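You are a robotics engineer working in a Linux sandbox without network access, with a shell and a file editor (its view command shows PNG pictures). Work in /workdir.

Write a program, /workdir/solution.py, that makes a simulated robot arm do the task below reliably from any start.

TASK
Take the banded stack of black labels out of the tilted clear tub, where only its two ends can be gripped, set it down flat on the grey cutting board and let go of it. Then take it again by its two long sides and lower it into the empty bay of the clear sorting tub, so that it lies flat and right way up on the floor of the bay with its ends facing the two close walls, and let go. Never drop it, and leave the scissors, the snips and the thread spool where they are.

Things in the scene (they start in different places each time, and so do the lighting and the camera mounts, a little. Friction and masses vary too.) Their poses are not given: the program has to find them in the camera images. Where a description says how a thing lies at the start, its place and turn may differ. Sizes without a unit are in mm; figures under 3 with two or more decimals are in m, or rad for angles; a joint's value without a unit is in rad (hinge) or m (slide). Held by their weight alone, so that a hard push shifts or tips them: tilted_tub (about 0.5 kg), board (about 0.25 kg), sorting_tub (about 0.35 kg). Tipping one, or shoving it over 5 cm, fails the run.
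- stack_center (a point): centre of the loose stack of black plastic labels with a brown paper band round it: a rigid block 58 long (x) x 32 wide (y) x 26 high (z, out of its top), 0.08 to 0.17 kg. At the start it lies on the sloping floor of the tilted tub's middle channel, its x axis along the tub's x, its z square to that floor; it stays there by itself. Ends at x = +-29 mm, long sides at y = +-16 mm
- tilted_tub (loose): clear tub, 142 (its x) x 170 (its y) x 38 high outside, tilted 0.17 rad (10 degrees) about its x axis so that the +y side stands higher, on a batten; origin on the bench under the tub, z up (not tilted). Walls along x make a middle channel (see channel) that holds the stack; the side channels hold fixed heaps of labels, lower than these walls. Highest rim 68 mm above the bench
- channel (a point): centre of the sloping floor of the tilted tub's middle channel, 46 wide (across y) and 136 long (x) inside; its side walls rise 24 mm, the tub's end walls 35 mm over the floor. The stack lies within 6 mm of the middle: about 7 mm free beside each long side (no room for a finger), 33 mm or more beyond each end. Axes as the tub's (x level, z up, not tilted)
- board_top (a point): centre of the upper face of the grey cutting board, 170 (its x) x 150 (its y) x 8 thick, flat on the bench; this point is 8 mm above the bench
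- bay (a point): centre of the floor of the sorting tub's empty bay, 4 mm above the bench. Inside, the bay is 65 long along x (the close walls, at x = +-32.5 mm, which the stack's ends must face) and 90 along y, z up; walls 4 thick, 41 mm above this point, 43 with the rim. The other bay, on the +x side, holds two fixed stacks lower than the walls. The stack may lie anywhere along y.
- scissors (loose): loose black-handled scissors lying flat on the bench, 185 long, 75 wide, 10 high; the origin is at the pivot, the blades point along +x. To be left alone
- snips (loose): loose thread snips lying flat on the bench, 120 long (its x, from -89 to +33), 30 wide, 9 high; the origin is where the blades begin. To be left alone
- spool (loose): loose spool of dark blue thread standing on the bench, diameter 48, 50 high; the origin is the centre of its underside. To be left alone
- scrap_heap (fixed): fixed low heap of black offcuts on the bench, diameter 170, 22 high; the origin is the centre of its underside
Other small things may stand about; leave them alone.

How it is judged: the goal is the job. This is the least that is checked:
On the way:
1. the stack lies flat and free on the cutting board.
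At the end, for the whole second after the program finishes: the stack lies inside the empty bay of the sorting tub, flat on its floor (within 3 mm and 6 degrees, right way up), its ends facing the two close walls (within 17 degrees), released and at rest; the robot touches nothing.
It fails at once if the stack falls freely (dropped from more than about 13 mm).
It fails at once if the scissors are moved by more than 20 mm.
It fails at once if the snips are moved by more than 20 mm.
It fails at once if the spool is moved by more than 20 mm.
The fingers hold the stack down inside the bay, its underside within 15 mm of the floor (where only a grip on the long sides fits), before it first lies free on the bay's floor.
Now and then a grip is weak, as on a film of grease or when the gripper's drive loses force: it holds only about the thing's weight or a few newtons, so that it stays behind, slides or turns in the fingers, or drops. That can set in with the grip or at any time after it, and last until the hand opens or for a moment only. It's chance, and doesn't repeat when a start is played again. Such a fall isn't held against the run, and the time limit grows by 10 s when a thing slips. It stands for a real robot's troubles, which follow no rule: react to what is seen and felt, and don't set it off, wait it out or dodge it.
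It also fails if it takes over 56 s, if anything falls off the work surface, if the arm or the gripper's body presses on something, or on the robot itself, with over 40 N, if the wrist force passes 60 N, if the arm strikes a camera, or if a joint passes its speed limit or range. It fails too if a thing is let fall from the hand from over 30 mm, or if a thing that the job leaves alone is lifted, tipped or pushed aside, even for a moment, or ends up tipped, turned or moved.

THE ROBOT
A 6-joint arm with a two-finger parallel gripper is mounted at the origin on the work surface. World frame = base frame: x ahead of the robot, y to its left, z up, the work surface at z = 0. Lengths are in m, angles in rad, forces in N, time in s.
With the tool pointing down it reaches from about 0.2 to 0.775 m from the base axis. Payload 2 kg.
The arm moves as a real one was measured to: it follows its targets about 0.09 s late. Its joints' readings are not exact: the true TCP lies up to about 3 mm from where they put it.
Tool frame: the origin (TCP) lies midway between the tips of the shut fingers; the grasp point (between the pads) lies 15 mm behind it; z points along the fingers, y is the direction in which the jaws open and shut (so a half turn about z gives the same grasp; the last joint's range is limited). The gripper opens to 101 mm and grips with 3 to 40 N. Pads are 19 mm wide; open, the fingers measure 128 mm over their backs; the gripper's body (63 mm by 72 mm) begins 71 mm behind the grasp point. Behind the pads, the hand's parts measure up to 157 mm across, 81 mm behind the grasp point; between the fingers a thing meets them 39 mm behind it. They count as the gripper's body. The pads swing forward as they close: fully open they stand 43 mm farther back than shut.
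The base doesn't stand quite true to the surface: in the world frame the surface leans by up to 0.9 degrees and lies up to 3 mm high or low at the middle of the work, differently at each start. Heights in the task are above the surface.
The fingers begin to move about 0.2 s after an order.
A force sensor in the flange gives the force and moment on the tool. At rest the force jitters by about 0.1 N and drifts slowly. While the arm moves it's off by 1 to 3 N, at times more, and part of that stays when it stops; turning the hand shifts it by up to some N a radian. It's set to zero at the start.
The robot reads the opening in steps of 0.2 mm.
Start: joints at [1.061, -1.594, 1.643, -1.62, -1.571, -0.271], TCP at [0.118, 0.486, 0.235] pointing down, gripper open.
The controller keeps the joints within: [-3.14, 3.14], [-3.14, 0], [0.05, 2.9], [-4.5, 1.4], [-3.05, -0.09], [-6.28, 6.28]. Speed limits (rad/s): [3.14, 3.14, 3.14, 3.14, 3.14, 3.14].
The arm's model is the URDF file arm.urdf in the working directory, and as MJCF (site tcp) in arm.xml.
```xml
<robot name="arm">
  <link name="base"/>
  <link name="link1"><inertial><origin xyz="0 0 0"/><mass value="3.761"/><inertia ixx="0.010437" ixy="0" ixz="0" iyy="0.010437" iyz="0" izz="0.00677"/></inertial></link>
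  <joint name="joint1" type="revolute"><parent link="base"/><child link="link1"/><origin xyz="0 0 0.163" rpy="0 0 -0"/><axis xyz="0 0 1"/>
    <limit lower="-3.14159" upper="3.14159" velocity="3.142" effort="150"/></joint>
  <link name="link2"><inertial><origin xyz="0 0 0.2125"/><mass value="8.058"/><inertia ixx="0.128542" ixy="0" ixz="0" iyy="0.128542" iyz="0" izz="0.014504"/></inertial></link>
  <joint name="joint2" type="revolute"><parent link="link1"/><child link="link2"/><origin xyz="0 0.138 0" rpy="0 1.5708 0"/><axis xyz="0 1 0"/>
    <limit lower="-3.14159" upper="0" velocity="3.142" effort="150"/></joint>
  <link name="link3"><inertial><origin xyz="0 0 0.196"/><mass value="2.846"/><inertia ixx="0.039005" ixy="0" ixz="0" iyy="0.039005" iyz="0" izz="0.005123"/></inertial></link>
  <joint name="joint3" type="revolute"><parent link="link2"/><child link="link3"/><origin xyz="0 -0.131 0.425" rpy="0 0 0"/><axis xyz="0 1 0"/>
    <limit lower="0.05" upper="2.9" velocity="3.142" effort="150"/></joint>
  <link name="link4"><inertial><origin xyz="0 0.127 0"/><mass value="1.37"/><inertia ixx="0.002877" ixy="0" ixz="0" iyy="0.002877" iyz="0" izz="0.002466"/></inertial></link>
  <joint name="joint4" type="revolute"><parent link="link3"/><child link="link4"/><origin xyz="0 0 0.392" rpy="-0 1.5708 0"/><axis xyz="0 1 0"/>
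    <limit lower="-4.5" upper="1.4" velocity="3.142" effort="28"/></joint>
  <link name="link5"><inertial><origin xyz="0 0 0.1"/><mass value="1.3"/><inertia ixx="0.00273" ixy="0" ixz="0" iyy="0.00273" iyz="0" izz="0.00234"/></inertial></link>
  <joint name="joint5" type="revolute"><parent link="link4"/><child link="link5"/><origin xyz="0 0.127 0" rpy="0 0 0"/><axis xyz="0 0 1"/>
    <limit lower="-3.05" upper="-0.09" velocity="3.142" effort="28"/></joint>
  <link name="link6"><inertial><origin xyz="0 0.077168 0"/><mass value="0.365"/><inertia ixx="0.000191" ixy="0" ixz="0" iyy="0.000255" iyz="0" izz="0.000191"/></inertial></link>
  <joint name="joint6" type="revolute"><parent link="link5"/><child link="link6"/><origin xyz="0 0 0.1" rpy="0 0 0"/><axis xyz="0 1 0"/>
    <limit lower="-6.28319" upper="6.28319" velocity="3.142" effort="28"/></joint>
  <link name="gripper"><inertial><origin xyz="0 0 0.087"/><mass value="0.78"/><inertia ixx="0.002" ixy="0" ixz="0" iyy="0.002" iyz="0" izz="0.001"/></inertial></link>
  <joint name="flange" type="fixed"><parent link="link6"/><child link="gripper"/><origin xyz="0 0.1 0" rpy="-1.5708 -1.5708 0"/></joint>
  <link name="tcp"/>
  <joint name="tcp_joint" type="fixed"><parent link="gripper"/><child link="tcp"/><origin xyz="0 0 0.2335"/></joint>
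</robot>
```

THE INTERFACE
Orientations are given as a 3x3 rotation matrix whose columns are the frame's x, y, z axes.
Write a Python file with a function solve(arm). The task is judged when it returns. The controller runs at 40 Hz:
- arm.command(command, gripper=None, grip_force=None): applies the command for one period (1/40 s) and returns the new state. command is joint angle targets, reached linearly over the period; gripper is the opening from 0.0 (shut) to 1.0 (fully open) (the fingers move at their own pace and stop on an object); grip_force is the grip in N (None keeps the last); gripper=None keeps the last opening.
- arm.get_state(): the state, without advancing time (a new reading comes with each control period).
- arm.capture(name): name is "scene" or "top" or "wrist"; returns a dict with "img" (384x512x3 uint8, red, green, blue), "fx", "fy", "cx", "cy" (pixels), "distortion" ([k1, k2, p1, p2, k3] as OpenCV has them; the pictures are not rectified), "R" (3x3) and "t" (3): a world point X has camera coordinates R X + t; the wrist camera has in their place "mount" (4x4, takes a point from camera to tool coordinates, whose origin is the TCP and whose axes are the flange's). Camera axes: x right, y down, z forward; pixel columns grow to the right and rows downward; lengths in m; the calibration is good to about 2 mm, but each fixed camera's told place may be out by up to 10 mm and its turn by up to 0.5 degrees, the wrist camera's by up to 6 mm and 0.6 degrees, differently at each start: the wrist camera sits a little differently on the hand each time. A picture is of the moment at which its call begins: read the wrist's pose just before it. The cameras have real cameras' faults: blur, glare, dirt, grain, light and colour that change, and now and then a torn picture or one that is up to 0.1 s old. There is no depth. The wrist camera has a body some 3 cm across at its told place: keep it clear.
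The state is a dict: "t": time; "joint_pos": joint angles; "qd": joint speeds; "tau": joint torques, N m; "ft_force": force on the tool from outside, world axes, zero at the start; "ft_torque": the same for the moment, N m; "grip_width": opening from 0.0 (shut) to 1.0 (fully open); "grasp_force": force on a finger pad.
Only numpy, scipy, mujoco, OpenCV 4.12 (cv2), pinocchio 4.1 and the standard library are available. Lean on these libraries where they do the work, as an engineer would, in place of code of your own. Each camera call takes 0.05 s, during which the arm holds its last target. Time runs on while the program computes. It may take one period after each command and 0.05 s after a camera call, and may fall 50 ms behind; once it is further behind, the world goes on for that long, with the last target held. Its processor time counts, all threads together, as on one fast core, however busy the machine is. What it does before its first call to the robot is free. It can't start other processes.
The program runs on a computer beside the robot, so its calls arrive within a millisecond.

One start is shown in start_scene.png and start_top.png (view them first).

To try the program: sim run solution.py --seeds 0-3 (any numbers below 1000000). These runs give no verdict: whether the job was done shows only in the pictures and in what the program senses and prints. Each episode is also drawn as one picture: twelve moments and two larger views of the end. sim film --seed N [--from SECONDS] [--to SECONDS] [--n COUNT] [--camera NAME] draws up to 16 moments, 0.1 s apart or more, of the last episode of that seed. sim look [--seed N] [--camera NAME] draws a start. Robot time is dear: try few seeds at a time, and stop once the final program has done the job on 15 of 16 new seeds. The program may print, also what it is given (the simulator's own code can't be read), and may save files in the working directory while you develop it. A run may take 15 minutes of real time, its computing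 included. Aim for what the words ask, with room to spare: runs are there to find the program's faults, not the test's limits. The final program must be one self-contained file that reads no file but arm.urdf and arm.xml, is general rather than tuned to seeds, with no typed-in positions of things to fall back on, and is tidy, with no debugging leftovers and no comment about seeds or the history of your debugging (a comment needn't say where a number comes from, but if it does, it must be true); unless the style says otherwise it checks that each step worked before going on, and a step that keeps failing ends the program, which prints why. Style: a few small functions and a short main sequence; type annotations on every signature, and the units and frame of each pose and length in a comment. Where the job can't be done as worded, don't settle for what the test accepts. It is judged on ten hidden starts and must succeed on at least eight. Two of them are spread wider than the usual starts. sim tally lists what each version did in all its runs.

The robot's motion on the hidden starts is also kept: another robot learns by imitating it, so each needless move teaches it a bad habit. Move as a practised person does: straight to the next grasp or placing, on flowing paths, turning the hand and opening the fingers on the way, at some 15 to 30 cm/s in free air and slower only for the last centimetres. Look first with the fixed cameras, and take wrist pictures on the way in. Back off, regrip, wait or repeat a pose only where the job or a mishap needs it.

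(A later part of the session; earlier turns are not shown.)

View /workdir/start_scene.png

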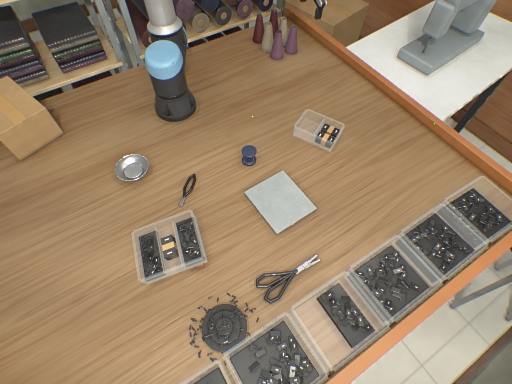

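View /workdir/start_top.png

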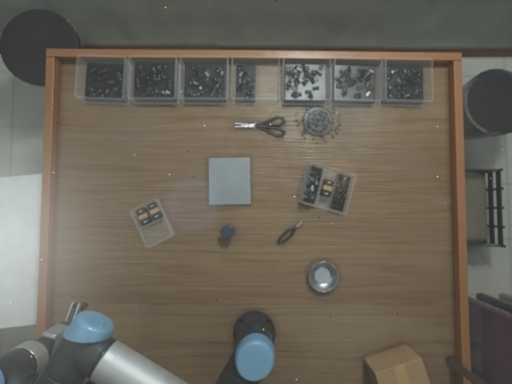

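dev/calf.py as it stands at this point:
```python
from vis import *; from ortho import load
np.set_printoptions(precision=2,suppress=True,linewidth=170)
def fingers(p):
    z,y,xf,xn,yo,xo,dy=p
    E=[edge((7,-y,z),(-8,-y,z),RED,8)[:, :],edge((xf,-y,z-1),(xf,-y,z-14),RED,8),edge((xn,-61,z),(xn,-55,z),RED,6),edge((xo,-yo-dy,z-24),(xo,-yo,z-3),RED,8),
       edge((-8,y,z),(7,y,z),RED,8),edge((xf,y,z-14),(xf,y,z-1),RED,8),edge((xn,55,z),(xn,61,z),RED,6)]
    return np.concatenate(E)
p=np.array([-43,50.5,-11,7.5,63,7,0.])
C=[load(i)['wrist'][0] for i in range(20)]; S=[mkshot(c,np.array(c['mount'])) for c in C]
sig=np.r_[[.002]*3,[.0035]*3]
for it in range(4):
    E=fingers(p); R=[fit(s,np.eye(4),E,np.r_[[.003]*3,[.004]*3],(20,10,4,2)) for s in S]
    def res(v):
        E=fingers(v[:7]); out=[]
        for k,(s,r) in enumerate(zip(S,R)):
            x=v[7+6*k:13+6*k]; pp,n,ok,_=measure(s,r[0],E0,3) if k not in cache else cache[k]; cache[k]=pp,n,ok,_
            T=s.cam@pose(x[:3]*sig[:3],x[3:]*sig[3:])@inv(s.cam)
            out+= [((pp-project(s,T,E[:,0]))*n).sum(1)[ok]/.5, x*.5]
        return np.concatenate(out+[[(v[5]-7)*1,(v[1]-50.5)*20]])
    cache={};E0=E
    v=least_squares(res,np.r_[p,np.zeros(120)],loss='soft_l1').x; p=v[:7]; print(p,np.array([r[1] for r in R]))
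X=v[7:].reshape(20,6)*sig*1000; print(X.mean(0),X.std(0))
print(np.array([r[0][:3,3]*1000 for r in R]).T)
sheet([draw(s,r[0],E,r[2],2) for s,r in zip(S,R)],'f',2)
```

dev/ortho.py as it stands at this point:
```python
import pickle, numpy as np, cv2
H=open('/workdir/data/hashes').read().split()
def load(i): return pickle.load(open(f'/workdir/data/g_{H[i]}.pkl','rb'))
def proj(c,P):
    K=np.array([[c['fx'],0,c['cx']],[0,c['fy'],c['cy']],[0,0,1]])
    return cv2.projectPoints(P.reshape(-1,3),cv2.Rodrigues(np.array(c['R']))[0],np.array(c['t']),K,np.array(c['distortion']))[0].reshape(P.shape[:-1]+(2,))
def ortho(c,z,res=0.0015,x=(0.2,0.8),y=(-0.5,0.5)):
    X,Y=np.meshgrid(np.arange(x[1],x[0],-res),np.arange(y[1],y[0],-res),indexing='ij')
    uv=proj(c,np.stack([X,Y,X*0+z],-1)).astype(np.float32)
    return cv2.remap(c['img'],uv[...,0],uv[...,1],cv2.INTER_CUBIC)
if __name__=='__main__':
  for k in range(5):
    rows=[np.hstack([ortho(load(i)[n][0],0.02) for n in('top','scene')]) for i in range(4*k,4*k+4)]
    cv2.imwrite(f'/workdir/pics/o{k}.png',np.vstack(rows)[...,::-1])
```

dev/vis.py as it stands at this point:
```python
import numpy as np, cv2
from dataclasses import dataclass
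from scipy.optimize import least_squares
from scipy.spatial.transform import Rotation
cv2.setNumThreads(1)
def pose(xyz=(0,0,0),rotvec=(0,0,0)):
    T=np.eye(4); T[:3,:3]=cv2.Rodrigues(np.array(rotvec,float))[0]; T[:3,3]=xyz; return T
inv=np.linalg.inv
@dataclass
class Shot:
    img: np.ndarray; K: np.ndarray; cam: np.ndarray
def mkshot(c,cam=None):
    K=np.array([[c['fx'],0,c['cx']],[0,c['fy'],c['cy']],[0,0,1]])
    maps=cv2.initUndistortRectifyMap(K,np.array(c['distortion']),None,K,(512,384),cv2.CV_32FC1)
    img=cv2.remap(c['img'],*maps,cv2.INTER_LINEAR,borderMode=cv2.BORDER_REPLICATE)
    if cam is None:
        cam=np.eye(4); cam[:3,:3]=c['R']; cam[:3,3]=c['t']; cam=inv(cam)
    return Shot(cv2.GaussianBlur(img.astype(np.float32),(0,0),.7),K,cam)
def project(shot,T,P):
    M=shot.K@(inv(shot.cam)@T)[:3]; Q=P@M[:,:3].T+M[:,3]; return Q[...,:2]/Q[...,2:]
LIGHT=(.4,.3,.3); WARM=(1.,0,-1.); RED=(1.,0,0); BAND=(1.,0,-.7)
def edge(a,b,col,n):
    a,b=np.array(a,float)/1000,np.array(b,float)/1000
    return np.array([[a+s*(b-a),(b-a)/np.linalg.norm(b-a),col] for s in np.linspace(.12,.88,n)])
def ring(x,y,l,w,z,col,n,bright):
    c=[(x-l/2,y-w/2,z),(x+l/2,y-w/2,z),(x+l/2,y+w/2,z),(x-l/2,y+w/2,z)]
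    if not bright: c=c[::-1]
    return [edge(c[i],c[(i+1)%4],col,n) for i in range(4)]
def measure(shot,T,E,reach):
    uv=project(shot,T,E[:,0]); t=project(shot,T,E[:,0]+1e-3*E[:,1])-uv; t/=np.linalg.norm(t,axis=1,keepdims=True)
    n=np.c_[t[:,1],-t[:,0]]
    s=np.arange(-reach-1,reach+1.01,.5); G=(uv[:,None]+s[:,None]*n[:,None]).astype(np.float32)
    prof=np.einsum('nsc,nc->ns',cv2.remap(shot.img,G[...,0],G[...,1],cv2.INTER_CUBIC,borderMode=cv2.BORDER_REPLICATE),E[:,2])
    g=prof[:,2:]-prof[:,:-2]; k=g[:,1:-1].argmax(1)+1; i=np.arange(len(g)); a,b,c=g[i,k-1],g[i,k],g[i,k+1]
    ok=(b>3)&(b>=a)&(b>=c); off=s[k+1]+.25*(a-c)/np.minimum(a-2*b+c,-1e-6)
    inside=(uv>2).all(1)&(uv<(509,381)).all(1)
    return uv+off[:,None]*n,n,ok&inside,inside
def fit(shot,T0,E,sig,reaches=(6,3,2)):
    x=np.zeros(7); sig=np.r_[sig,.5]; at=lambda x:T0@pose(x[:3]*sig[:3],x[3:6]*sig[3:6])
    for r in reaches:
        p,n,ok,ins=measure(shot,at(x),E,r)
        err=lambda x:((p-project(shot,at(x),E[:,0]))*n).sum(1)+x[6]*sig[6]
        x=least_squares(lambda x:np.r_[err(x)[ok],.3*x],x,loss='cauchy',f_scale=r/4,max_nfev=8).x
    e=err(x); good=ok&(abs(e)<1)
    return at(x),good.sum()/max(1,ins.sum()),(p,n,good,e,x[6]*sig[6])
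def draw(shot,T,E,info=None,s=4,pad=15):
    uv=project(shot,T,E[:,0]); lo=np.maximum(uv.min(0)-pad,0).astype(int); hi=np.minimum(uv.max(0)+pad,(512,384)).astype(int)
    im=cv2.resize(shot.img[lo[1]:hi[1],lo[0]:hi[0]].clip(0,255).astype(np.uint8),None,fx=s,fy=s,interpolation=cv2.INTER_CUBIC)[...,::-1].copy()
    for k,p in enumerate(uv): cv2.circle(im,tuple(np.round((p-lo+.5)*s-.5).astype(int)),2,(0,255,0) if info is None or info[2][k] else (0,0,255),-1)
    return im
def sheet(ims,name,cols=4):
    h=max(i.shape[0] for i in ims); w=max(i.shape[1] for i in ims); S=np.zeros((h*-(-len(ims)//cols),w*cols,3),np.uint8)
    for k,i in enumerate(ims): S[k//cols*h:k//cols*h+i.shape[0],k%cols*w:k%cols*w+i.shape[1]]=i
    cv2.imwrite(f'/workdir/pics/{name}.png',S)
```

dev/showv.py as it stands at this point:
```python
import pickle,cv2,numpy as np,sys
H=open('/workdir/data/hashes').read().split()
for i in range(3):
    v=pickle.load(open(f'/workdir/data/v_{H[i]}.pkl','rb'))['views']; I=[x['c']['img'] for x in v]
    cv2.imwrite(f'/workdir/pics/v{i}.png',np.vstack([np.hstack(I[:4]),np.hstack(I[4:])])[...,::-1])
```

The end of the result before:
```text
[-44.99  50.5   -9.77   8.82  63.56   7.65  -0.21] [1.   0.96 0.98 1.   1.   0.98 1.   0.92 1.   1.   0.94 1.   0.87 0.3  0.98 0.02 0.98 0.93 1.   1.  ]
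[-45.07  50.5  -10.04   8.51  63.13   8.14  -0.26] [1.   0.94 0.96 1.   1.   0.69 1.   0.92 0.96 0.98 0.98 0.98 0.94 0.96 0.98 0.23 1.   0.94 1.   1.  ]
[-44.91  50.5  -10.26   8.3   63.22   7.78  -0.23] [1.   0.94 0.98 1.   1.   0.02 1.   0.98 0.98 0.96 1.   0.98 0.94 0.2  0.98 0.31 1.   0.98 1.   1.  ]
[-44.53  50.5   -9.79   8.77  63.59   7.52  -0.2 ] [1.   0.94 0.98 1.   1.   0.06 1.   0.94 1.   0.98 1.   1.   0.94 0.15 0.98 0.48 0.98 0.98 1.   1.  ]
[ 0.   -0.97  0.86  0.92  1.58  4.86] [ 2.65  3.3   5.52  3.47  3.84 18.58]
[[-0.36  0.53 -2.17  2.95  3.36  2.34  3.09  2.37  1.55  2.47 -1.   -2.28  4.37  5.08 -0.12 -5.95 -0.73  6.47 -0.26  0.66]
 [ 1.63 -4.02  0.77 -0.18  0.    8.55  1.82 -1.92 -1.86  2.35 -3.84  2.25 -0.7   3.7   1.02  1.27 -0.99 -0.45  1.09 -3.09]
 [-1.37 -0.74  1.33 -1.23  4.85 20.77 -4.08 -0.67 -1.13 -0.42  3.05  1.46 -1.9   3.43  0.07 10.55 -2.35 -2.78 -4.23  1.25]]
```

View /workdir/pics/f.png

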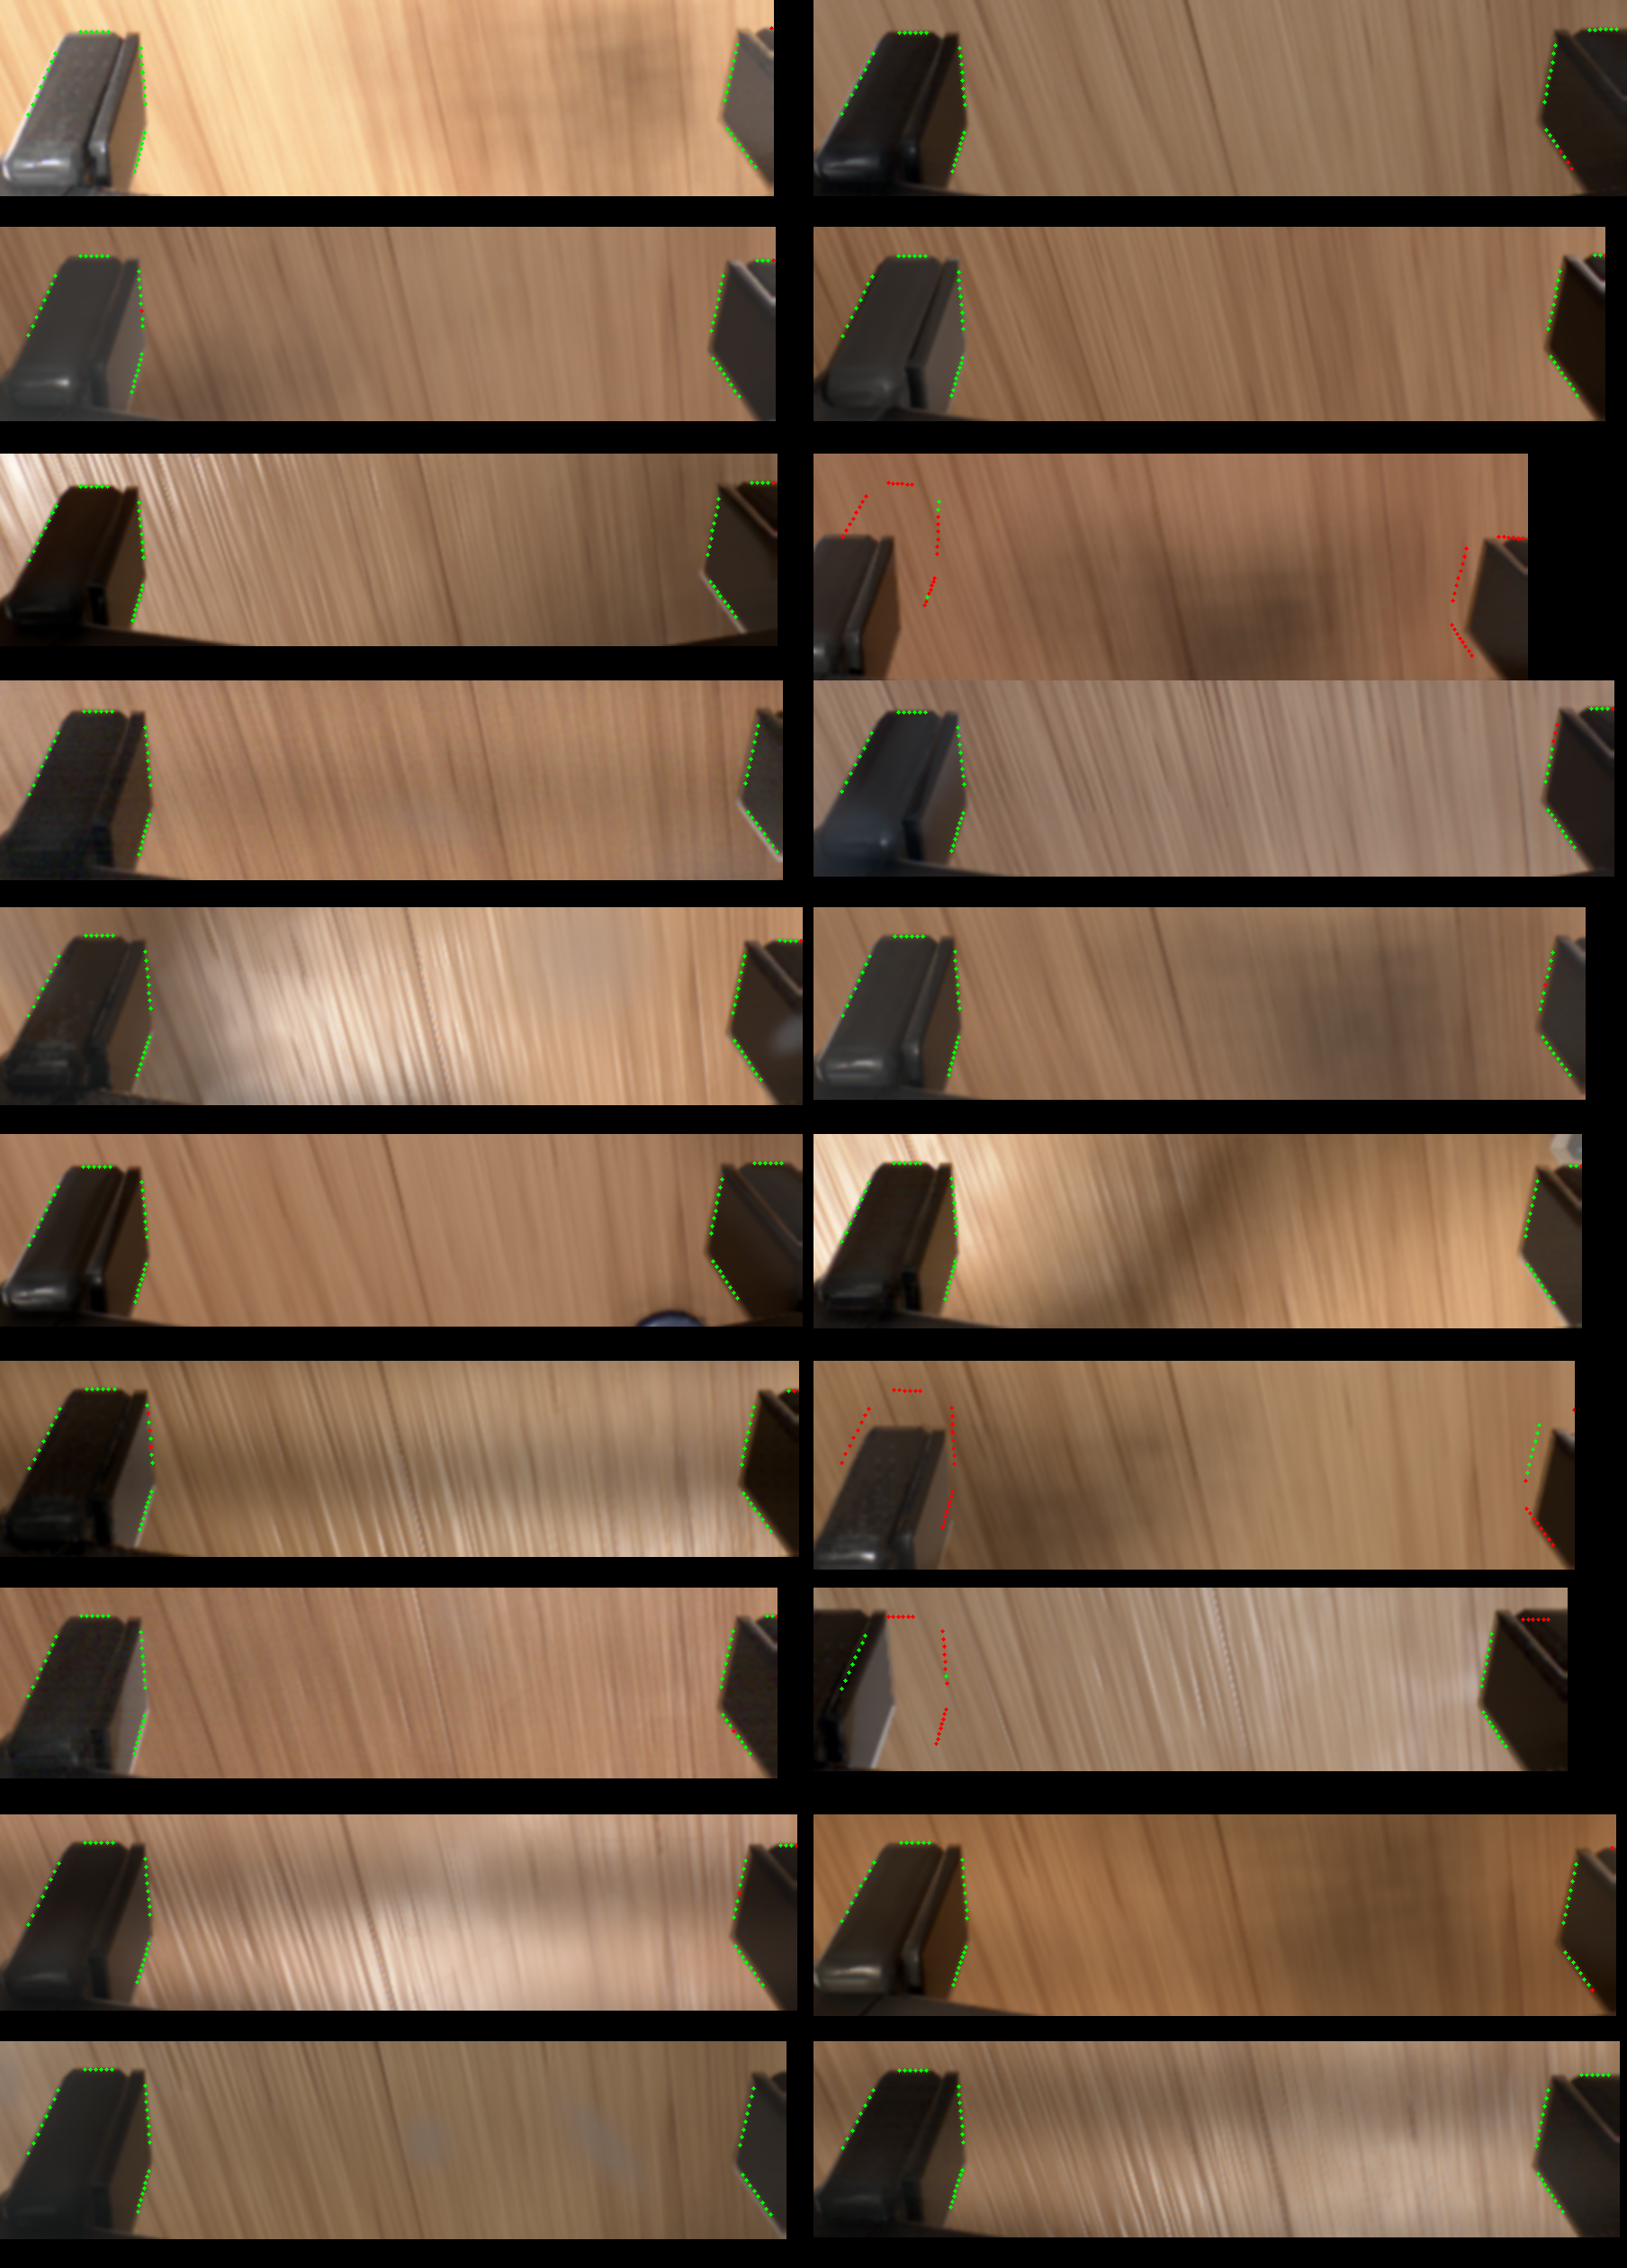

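```bash
cd /workdir/dev; python - <<'E'
s=open('vis.py').read()
a=s.index('def fit('); b=s.index('def draw(')
s=s[:a]+'''def fit(shot,T0,E,sig,reaches=(6,3,2)):
    x=np.zeros(7); sig=np.r_[sig,.4]; at=lambda x:T0@pose(x[:3]*sig[:3],x[3:6]*sig[3:6])
    for r in reaches:
        p,n,ok,ins=measure(shot,at(x),E,r)
        err=lambda x:((p-project(shot,at(x),E[:,0]))*n).sum(1)+x[6]*sig[6]
        e=err(x); J=np.array([(err(x+d)-e)/.01 for d in np.eye(7)*.01]).T; dx=np.zeros(7)
        for sc in r*np.geomspace(1,.2,8):
            w=ok/(1+((e+J@dx)/sc)**2)/.5**2
            dx=-np.linalg.solve((J.T*w)@J+np.eye(7),(J.T*w)@e+x)
        x+=dx
    e=err(x); good=ok&(abs(e)<1)
    return at(x),good.sum()/max(1,ins.sum()),(p,n,good,e,x[6]*sig[6])
'''+s[b:]
open('vis.py','w').write(s)
E
sed -i 's/(20,10,4,2)/(25,12,4,2)/' calf.py; python calf.py
cat > calo.py <<'E'
from vis import *; from ortho import load,H; import pickle
np.set_printoptions(precision=2,suppress=True,linewidth=170)
def fingers(p):
    z,y,xf,xn,yo,xo,dy=p
    E=[edge((7,-y,z),(-8,-y,z),RED,8)[:, :],edge((xf,-y,z-1),(xf,-y,z-14),RED,8),edge((xn,-61,z),(xn,-55,z),RED,6),edge((xo,-yo-dy,z-24),(xo,-yo,z-3),RED,8),
       edge((-8,y,z),(7,y,z),RED,8),edge((xf,y,z-14),(xf,y,z-1),RED,8),edge((xn,55,z),(xn,61,z),RED,6)]
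    return np.concatenate(E)
FE=fingers([-45,50.5,-10,8.6,63.4,7.7,-.2])
def calib(i):
    c=load(i)['wrist'][0]; s=mkshot(c,np.array(c['mount'])); T=fit(s,s.cam,FE@np.eye(3) if 0 else tocam(FE,s.cam),np.r_[[.003]*3,[.005]*3],(25,12,4,2))[0]
    return s.cam@inv(T)@s.cam
def tocam(E,T):
    E=E.copy(); I=inv(T); E[:,0]=E[:,0]@I[:3,:3].T+I[:3,3]; E[:,1]=E[:,1]@I[:3,:3].T; return E
def rect(shot,T,hx,hy,res):
    A=np.array([[res,0,-hx],[0,-res,hy],[0,0,0],[0,0,1]]); Hm=shot.K@(inv(shot.cam)@T)[:3]@A
    return cv2.warpPerspective(shot.img,Hm,(int(2*hx/res)+1,int(2*hy/res)+1),flags=cv2.INTER_LINEAR|cv2.WARP_INVERSE_MAP,borderMode=cv2.BORDER_REPLICATE)
def paint(rects,hx,hy,res,bg):
    X,Y=np.meshgrid(np.arange(int(2*hx/res)+1)*res-hx,hy-np.arange(int(2*hy/res)+1)*res); T=np.zeros(X.shape+(3,))+bg
    for x,y,a,b,col in rects:
        m=(np.clip((a/2e3-abs(X-x/1e3))/res+.5,0,1)*np.clip((b/2e3-abs(Y-y/1e3))/res+.5,0,1))[...,None]; T=T*(1-m)+m*np.array(col)
    return T.astype(np.float32)
def st(x,y): return [(x,y,58,32,(60,60,60)),(x,y,16,32,(210,165,100)),(x-19.7,y,3,13,(230,)*3),(x+19.7,y,3,13,(230,)*3)]
def match(shot,T,tm,reach,res=.0015):
    best=(-1,)
    for a in np.radians(np.arange(-12,13,3)):
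        P=T@pose(rotvec=(0,0,a)); S=cv2.matchTemplate(rect(shot,P,(tm.shape[1]//2+reach)*res,(tm.shape[0]//2+reach)*res,res),tm,cv2.TM_CCOEFF_NORMED)
        _,s,_,(u,v)=cv2.minMaxLoc(S)
        if s>best[0]: best=(s,P@pose(((u-reach)*res,(reach-v)*res,0)))
    return best
def top(x,y,m=19.7,mw=3,ml=12.8,bw=16,L=58,W=32,bz=.4):
    E=ring(x-m,y,mw,ml,0,LIGHT,4,True)+ring(x+m,y,mw,ml,0,LIGHT,4,True)
    E+=ring(x,y,bw,W,bz,BAND,8,True)[1::2]+ring(x,y,L,W,0,RED,6,False)
    return np.concatenate(E)
if __name__=='__main__':
  ims=[]
  for i in range(3):
    D=pickle.load(open(f'/workdir/data/v_{H[i]}.pkl','rb')); M=calib(i)
    for v in D['views']:
        s=mkshot(v['c'],v['T']@M); _,x,y,a=D['P'][v['tag']]
        if v['tag']=='tilt': T=pose((x,y,.045),(0,0,a)); tm=paint(st(0,0),.033,.018,.0015,(160,140,120)); E=top(0,0); sg=[.005,.005,.01,.15,.05,.05]
        else: T=pose((x,y,.035),(0,0,a))@pose((.0345,0,0)); tm=paint(st(0,21)+st(0,-21),.033,.042,.0015,(160,140,120)); E=np.concatenate([top(0,21),top(0,-21)]); sg=[.005,.005,.01,.01,.01,.05]
        sc,T=match(s,T,tm,22); T,q,info=fit(s,T,E,sg,(6,4,2,2))
        print(i,v['tag'],'%.2f %.2f'%(sc,q),T[:3,3]*1000,Rotation.from_matrix(T[:3,:3]).as_euler('xyz',True),'%.2f'%info[4]); ims.append(draw(s,T,E,info,2))
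  sheet(ims,'f',4)
E
python calo.py
```

View /workdir/pics/f.png

```text
[-45.34  50.5   -8.98   9.62  64.27   7.16  -0.23] [1.   0.94 0.94 1.   1.   0.98 1.   0.92 1.   0.98 0.96 1.   0.87 0.52 0.98 1.   0.98 0.96 1.   1.  ]
[-45.32  50.5   -9.35   9.22  63.82   7.58  -0.27] [1.   0.94 0.98 1.   1.   0.96 1.   0.96 0.98 0.93 1.   1.   0.91 0.26 1.   0.98 0.96 0.96 1.   1.  ]
[-45.55  50.5   -9.34   9.25  63.73   7.75  -0.28] [1.   0.94 0.94 0.98 1.   0.96 1.   0.92 0.98 0.93 0.98 0.98 0.89 0.52 0.98 1.   1.   0.93 1.   1.  ]
[-45.57  50.5   -9.53   9.06  63.58   7.81  -0.25] [1.   0.96 0.94 0.98 1.   0.98 1.   0.92 0.96 0.93 0.96 1.   0.89 0.48 0.98 1.   0.98 0.96 1.   1.  ]
[-0.65 -0.83 -0.17  0.75  1.51  0.96] [2.46 2.43 2.56 4.07 3.01 4.44]
[[-1.34 -0.42 -3.12  1.98  2.54  5.06  2.11  1.45  0.57  1.52 -1.98 -3.01  3.46  1.68 -1.05  2.65 -1.51  5.63 -1.19 -0.27]
 [ 1.73 -4.03  0.75 -0.19  0.02  1.42  1.84 -1.96 -1.95  2.38 -3.84  2.02 -0.71  2.63  1.03 -5.81 -1.04 -0.68  1.11 -3.14]
 [-0.61 -0.22  1.93 -0.6   5.46  4.85 -3.39 -0.11 -0.58  0.17  3.63  1.89 -1.42 -0.84  0.69 -1.71 -1.9  -2.44 -3.56  1.73]]
0 tilt 0.80 0.89 [581.65 240.59  49.68] [ 12.15   0.37 -38.2 ] 0.28
0 tilt 0.77 0.89 [582.07 240.82  50.39] [ 12.04  -0.53 -37.89] 0.50
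0 tilt 0.78 0.85 [582.19 240.29  49.27] [ 12.53   0.15 -38.11] 0.31
0 tilt 0.67 0.83 [582.48 242.34  48.37] [ 14.59   3.22 -38.29] 0.42
0 sort 0.69 0.72 [ 601.45 -263.7    36.99] [-0.16 -0.21 12.86] 0.41
0 sort 0.66 0.71 [ 601.67 -264.12   36.26] [-0.23 -0.3  12.94] 0.40
0 sort 0.64 0.71 [ 601.6  -264.46   35.11] [-0.17 -0.13 12.96] 0.32
0 sort 0.77 0.74 [ 600.35 -265.15   36.71] [-0.37  0.64 12.55] 0.19
1 tilt 0.88 0.97 [ 567.72 -235.08   43.99] [13.38 -0.56 49.98] 0.17
1 tilt 0.89 0.97 [ 567.72 -235.15   43.54] [13.37  0.45 49.8 ] 0.12
1 tilt 0.88 0.97 [ 567.35 -235.16   43.76] [13.12 -0.06 49.83] 0.21
1 tilt 0.82 0.93 [ 565.13 -235.66   42.22] [12.55  2.63 49.45] 0.11
1 sort 0.40 0.66 [446.34 301.58  38.61] [-0.01 -0.03 -5.27] 0.15
1 sort 0.45 0.58 [446.54 301.48  37.58] [ 0.08  0.03 -5.41] 0.07
1 sort 0.42 0.62 [446.6  301.37  36.67] [ 0.17 -0.07 -5.4 ] 0.11
1 sort 0.77 0.74 [446.35 300.2   34.4 ] [-1.31  1.35 -5.83] 0.16
2 tilt 0.86 0.93 [577.92 271.95  48.12] [ 15.95   0.02 -27.96] 0.15
2 tilt 0.87 0.96 [577.91 271.91  48.31] [ 14.65  -0.23 -27.99] 0.20
2 tilt 0.87 0.89 [577.96 271.68  47.5 ] [ 12.47   0.19 -28.26] 0.04
2 tilt 0.83 0.89 [576.28 272.91  45.01] [ 14.47   3.11 -28.4 ] 0.08
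2 sort 0.78 0.67 [ 519.26 -250.53   34.08] [ -0.32  -0.2  -25.54] 0.00
2 sort 0.75 0.66 [ 519.34 -250.69   32.67] [ -0.44  -0.18 -25.45] 0.01
2 sort 0.74 0.67 [ 519.2  -250.65   32.06] [ -0.21  -0.1  -25.48] 0.01
2 sort 0.77 0.70 [ 518.85 -249.65   33.73] [  0.09   0.49 -25.79] 0.01
```

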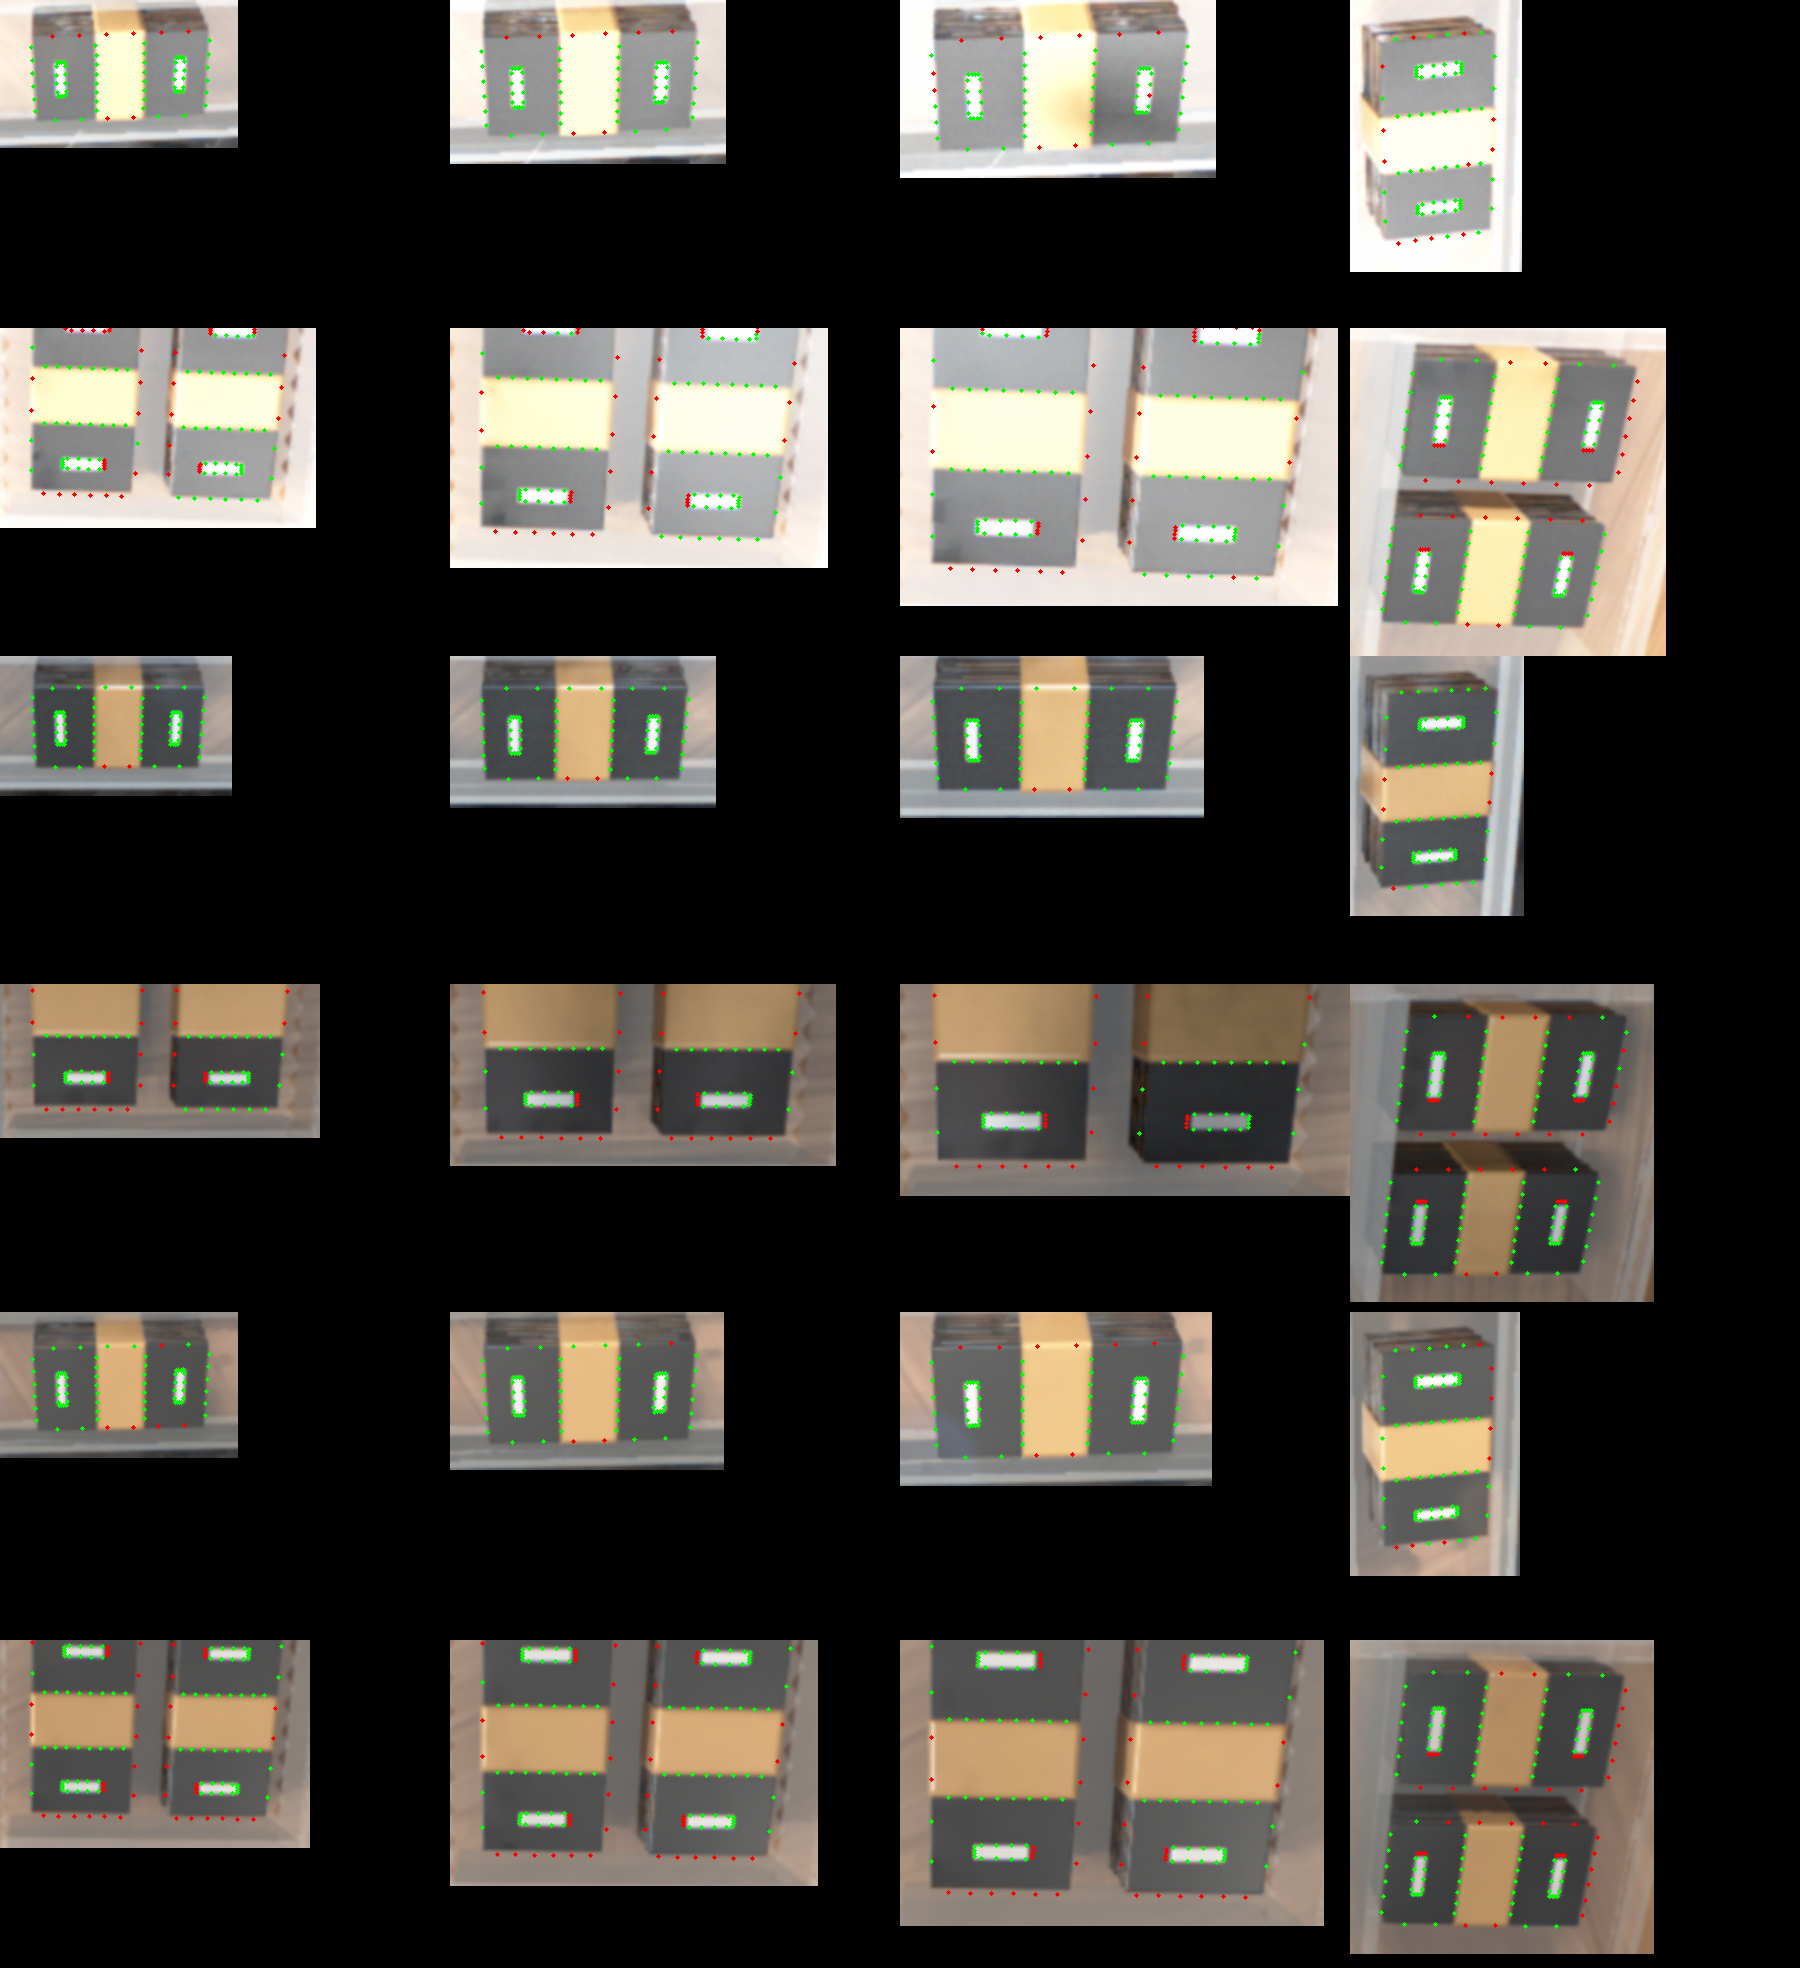

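```bash
cd /workdir/dev; cat > ba.py <<'E'
from calo import *
def models(p):
    a=np.concatenate([top(0,0,*p[:6])]); b=np.concatenate([top(0,p[12],*p[6:12]),top(0,-p[12],*p[6:12])])
    return {'tilt':a,'sort':b}, fingers(p[13:20])
p0=np.array([19.7,3,12.8,16,58,32, 19,3,12,16,56,30,21, -45.5,50.5,-9.5,9.1,63.6,7.8,-.25])
obs=[];X0=[]
Ms,FE2=models(p0)
for i in range(3):
    D=pickle.load(open(f'/workdir/data/v_{H[i]}.pkl','rb')); M=calib(i); P={}
    c=load(i)['wrist'][0]; s=mkshot(c,M); obs.append((i,'f',np.eye(4),s,measure(s,np.eye(4),FE2,2)))
    for v in D['views']:
        s=mkshot(v['c'],v['T']@M); _,x,y,a=D['P'][v['tag']]
        if v['tag']=='tilt': T=pose((x,y,.045),(0,0,a)); tm=paint(st(0,0),.033,.018,.0015,(160,140,120)); sg=[.005,.005,.01,.15,.05,.05]
        else: T=pose((x,y,.035),(0,0,a))@pose((.0345,0,0)); tm=paint(st(0,21)+st(0,-21),.033,.042,.0015,(160,140,120)); sg=[.005,.005,.01,.01,.01,.05]
        E=Ms[v['tag']]; sc,T=match(s,T,tm,22); T,q,info=fit(s,T,E,sg,(6,4,2,2)); P.setdefault(v['tag'],T)
        obs.append((i,v['tag'],v['T'],s,measure(s,T,E,2)))
    X0.append((np.array(c['mount']),P))
def unpack(v,i):
    x=v[20+18*i:38+18*i]*1e-3; M,P=X0[i]
    return M@pose(x[:3],x[3:6]),{'tilt':P['tilt']@pose(x[6:9],x[9:12]),'sort':P['sort']@pose(x[12:15],x[15:18]),'f':np.eye(4)}
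def res(v):
    Ms,F=models(v[:20]); Ms['f']=F; out=[(v[14:20]-p0[14:20])*10]
    for k,(i,tag,T,s,(pp,n,ok,_)) in enumerate(obs):
        M,P=unpack(v,i); s.cam=T@M
        out.append((((pp-project(s,P[tag],Ms[tag][:,0]))*n).sum(1)+v[74+k])[ok]/.4); out.append([v[74+k]/.2])
    for i in range(3): out.append(v[20+18*i:26+18*i]/[3,3,3,4,4,4])
    return np.concatenate(out)
v=least_squares(res,np.r_[p0,np.zeros(54+len(obs))],loss='soft_l1').x
print(v[:20]); ims=[]
for i in range(3):
    M,P=unpack(v,i); print(v[20+18*i:26+18*i])
    for t in('tilt','sort'): print(t,P[t][:3,3]*1000,Rotation.from_matrix(P[t][:3,:3]).as_euler('xyz',True))
pickle.dump([(s,unpack(v,i)[1][tag]) for i,tag,T,s,_ in obs if tag=='sort'],open('../data/sortviews.pkl','wb'))
print(v[74:])
E
python ba.py
```

```text
[ 19.94   3.27  12.25  16.38  57.36  31.01  19.98   3.21  12.16  16.09  57.23  31.28  21.94 -44.87  50.6   -9.15   9.34  63.76   7.84  -0.24]
[-3.32 -1.78  0.85  1.53  9.86  4.31]
tilt [583.33 240.95  49.64] [  9.13   0.35 -38.  ]
sort [ 602.53 -264.77   32.75] [ 0.02 -0.42 12.99]
[ 3.7  -0.37  0.33  4.25  2.74  4.57]
tilt [ 566.39 -233.99   43.97] [10.65  0.45 49.64]
sort [447.46 300.61  32.04] [-0.18  0.61 -5.48]
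[-0.82 -2.49 -2.6  -0.44 -1.33 -8.43]
tilt [578.12 272.56  47.56] [ 10.33   0.23 -28.13]
sort [ 519.65 -251.01   29.04] [  0.45  -0.08 -25.49]
[ 0.18  0.09  0.27  0.14  0.29  0.32  0.3   0.25  0.1  -0.3   0.   -0.04  0.01 -0.09 -0.01 -0.06 -0.02 -0.09 -0.09 -0.09 -0.07 -0.17 -0.1  -0.01 -0.02 -0.09 -0.04]
```

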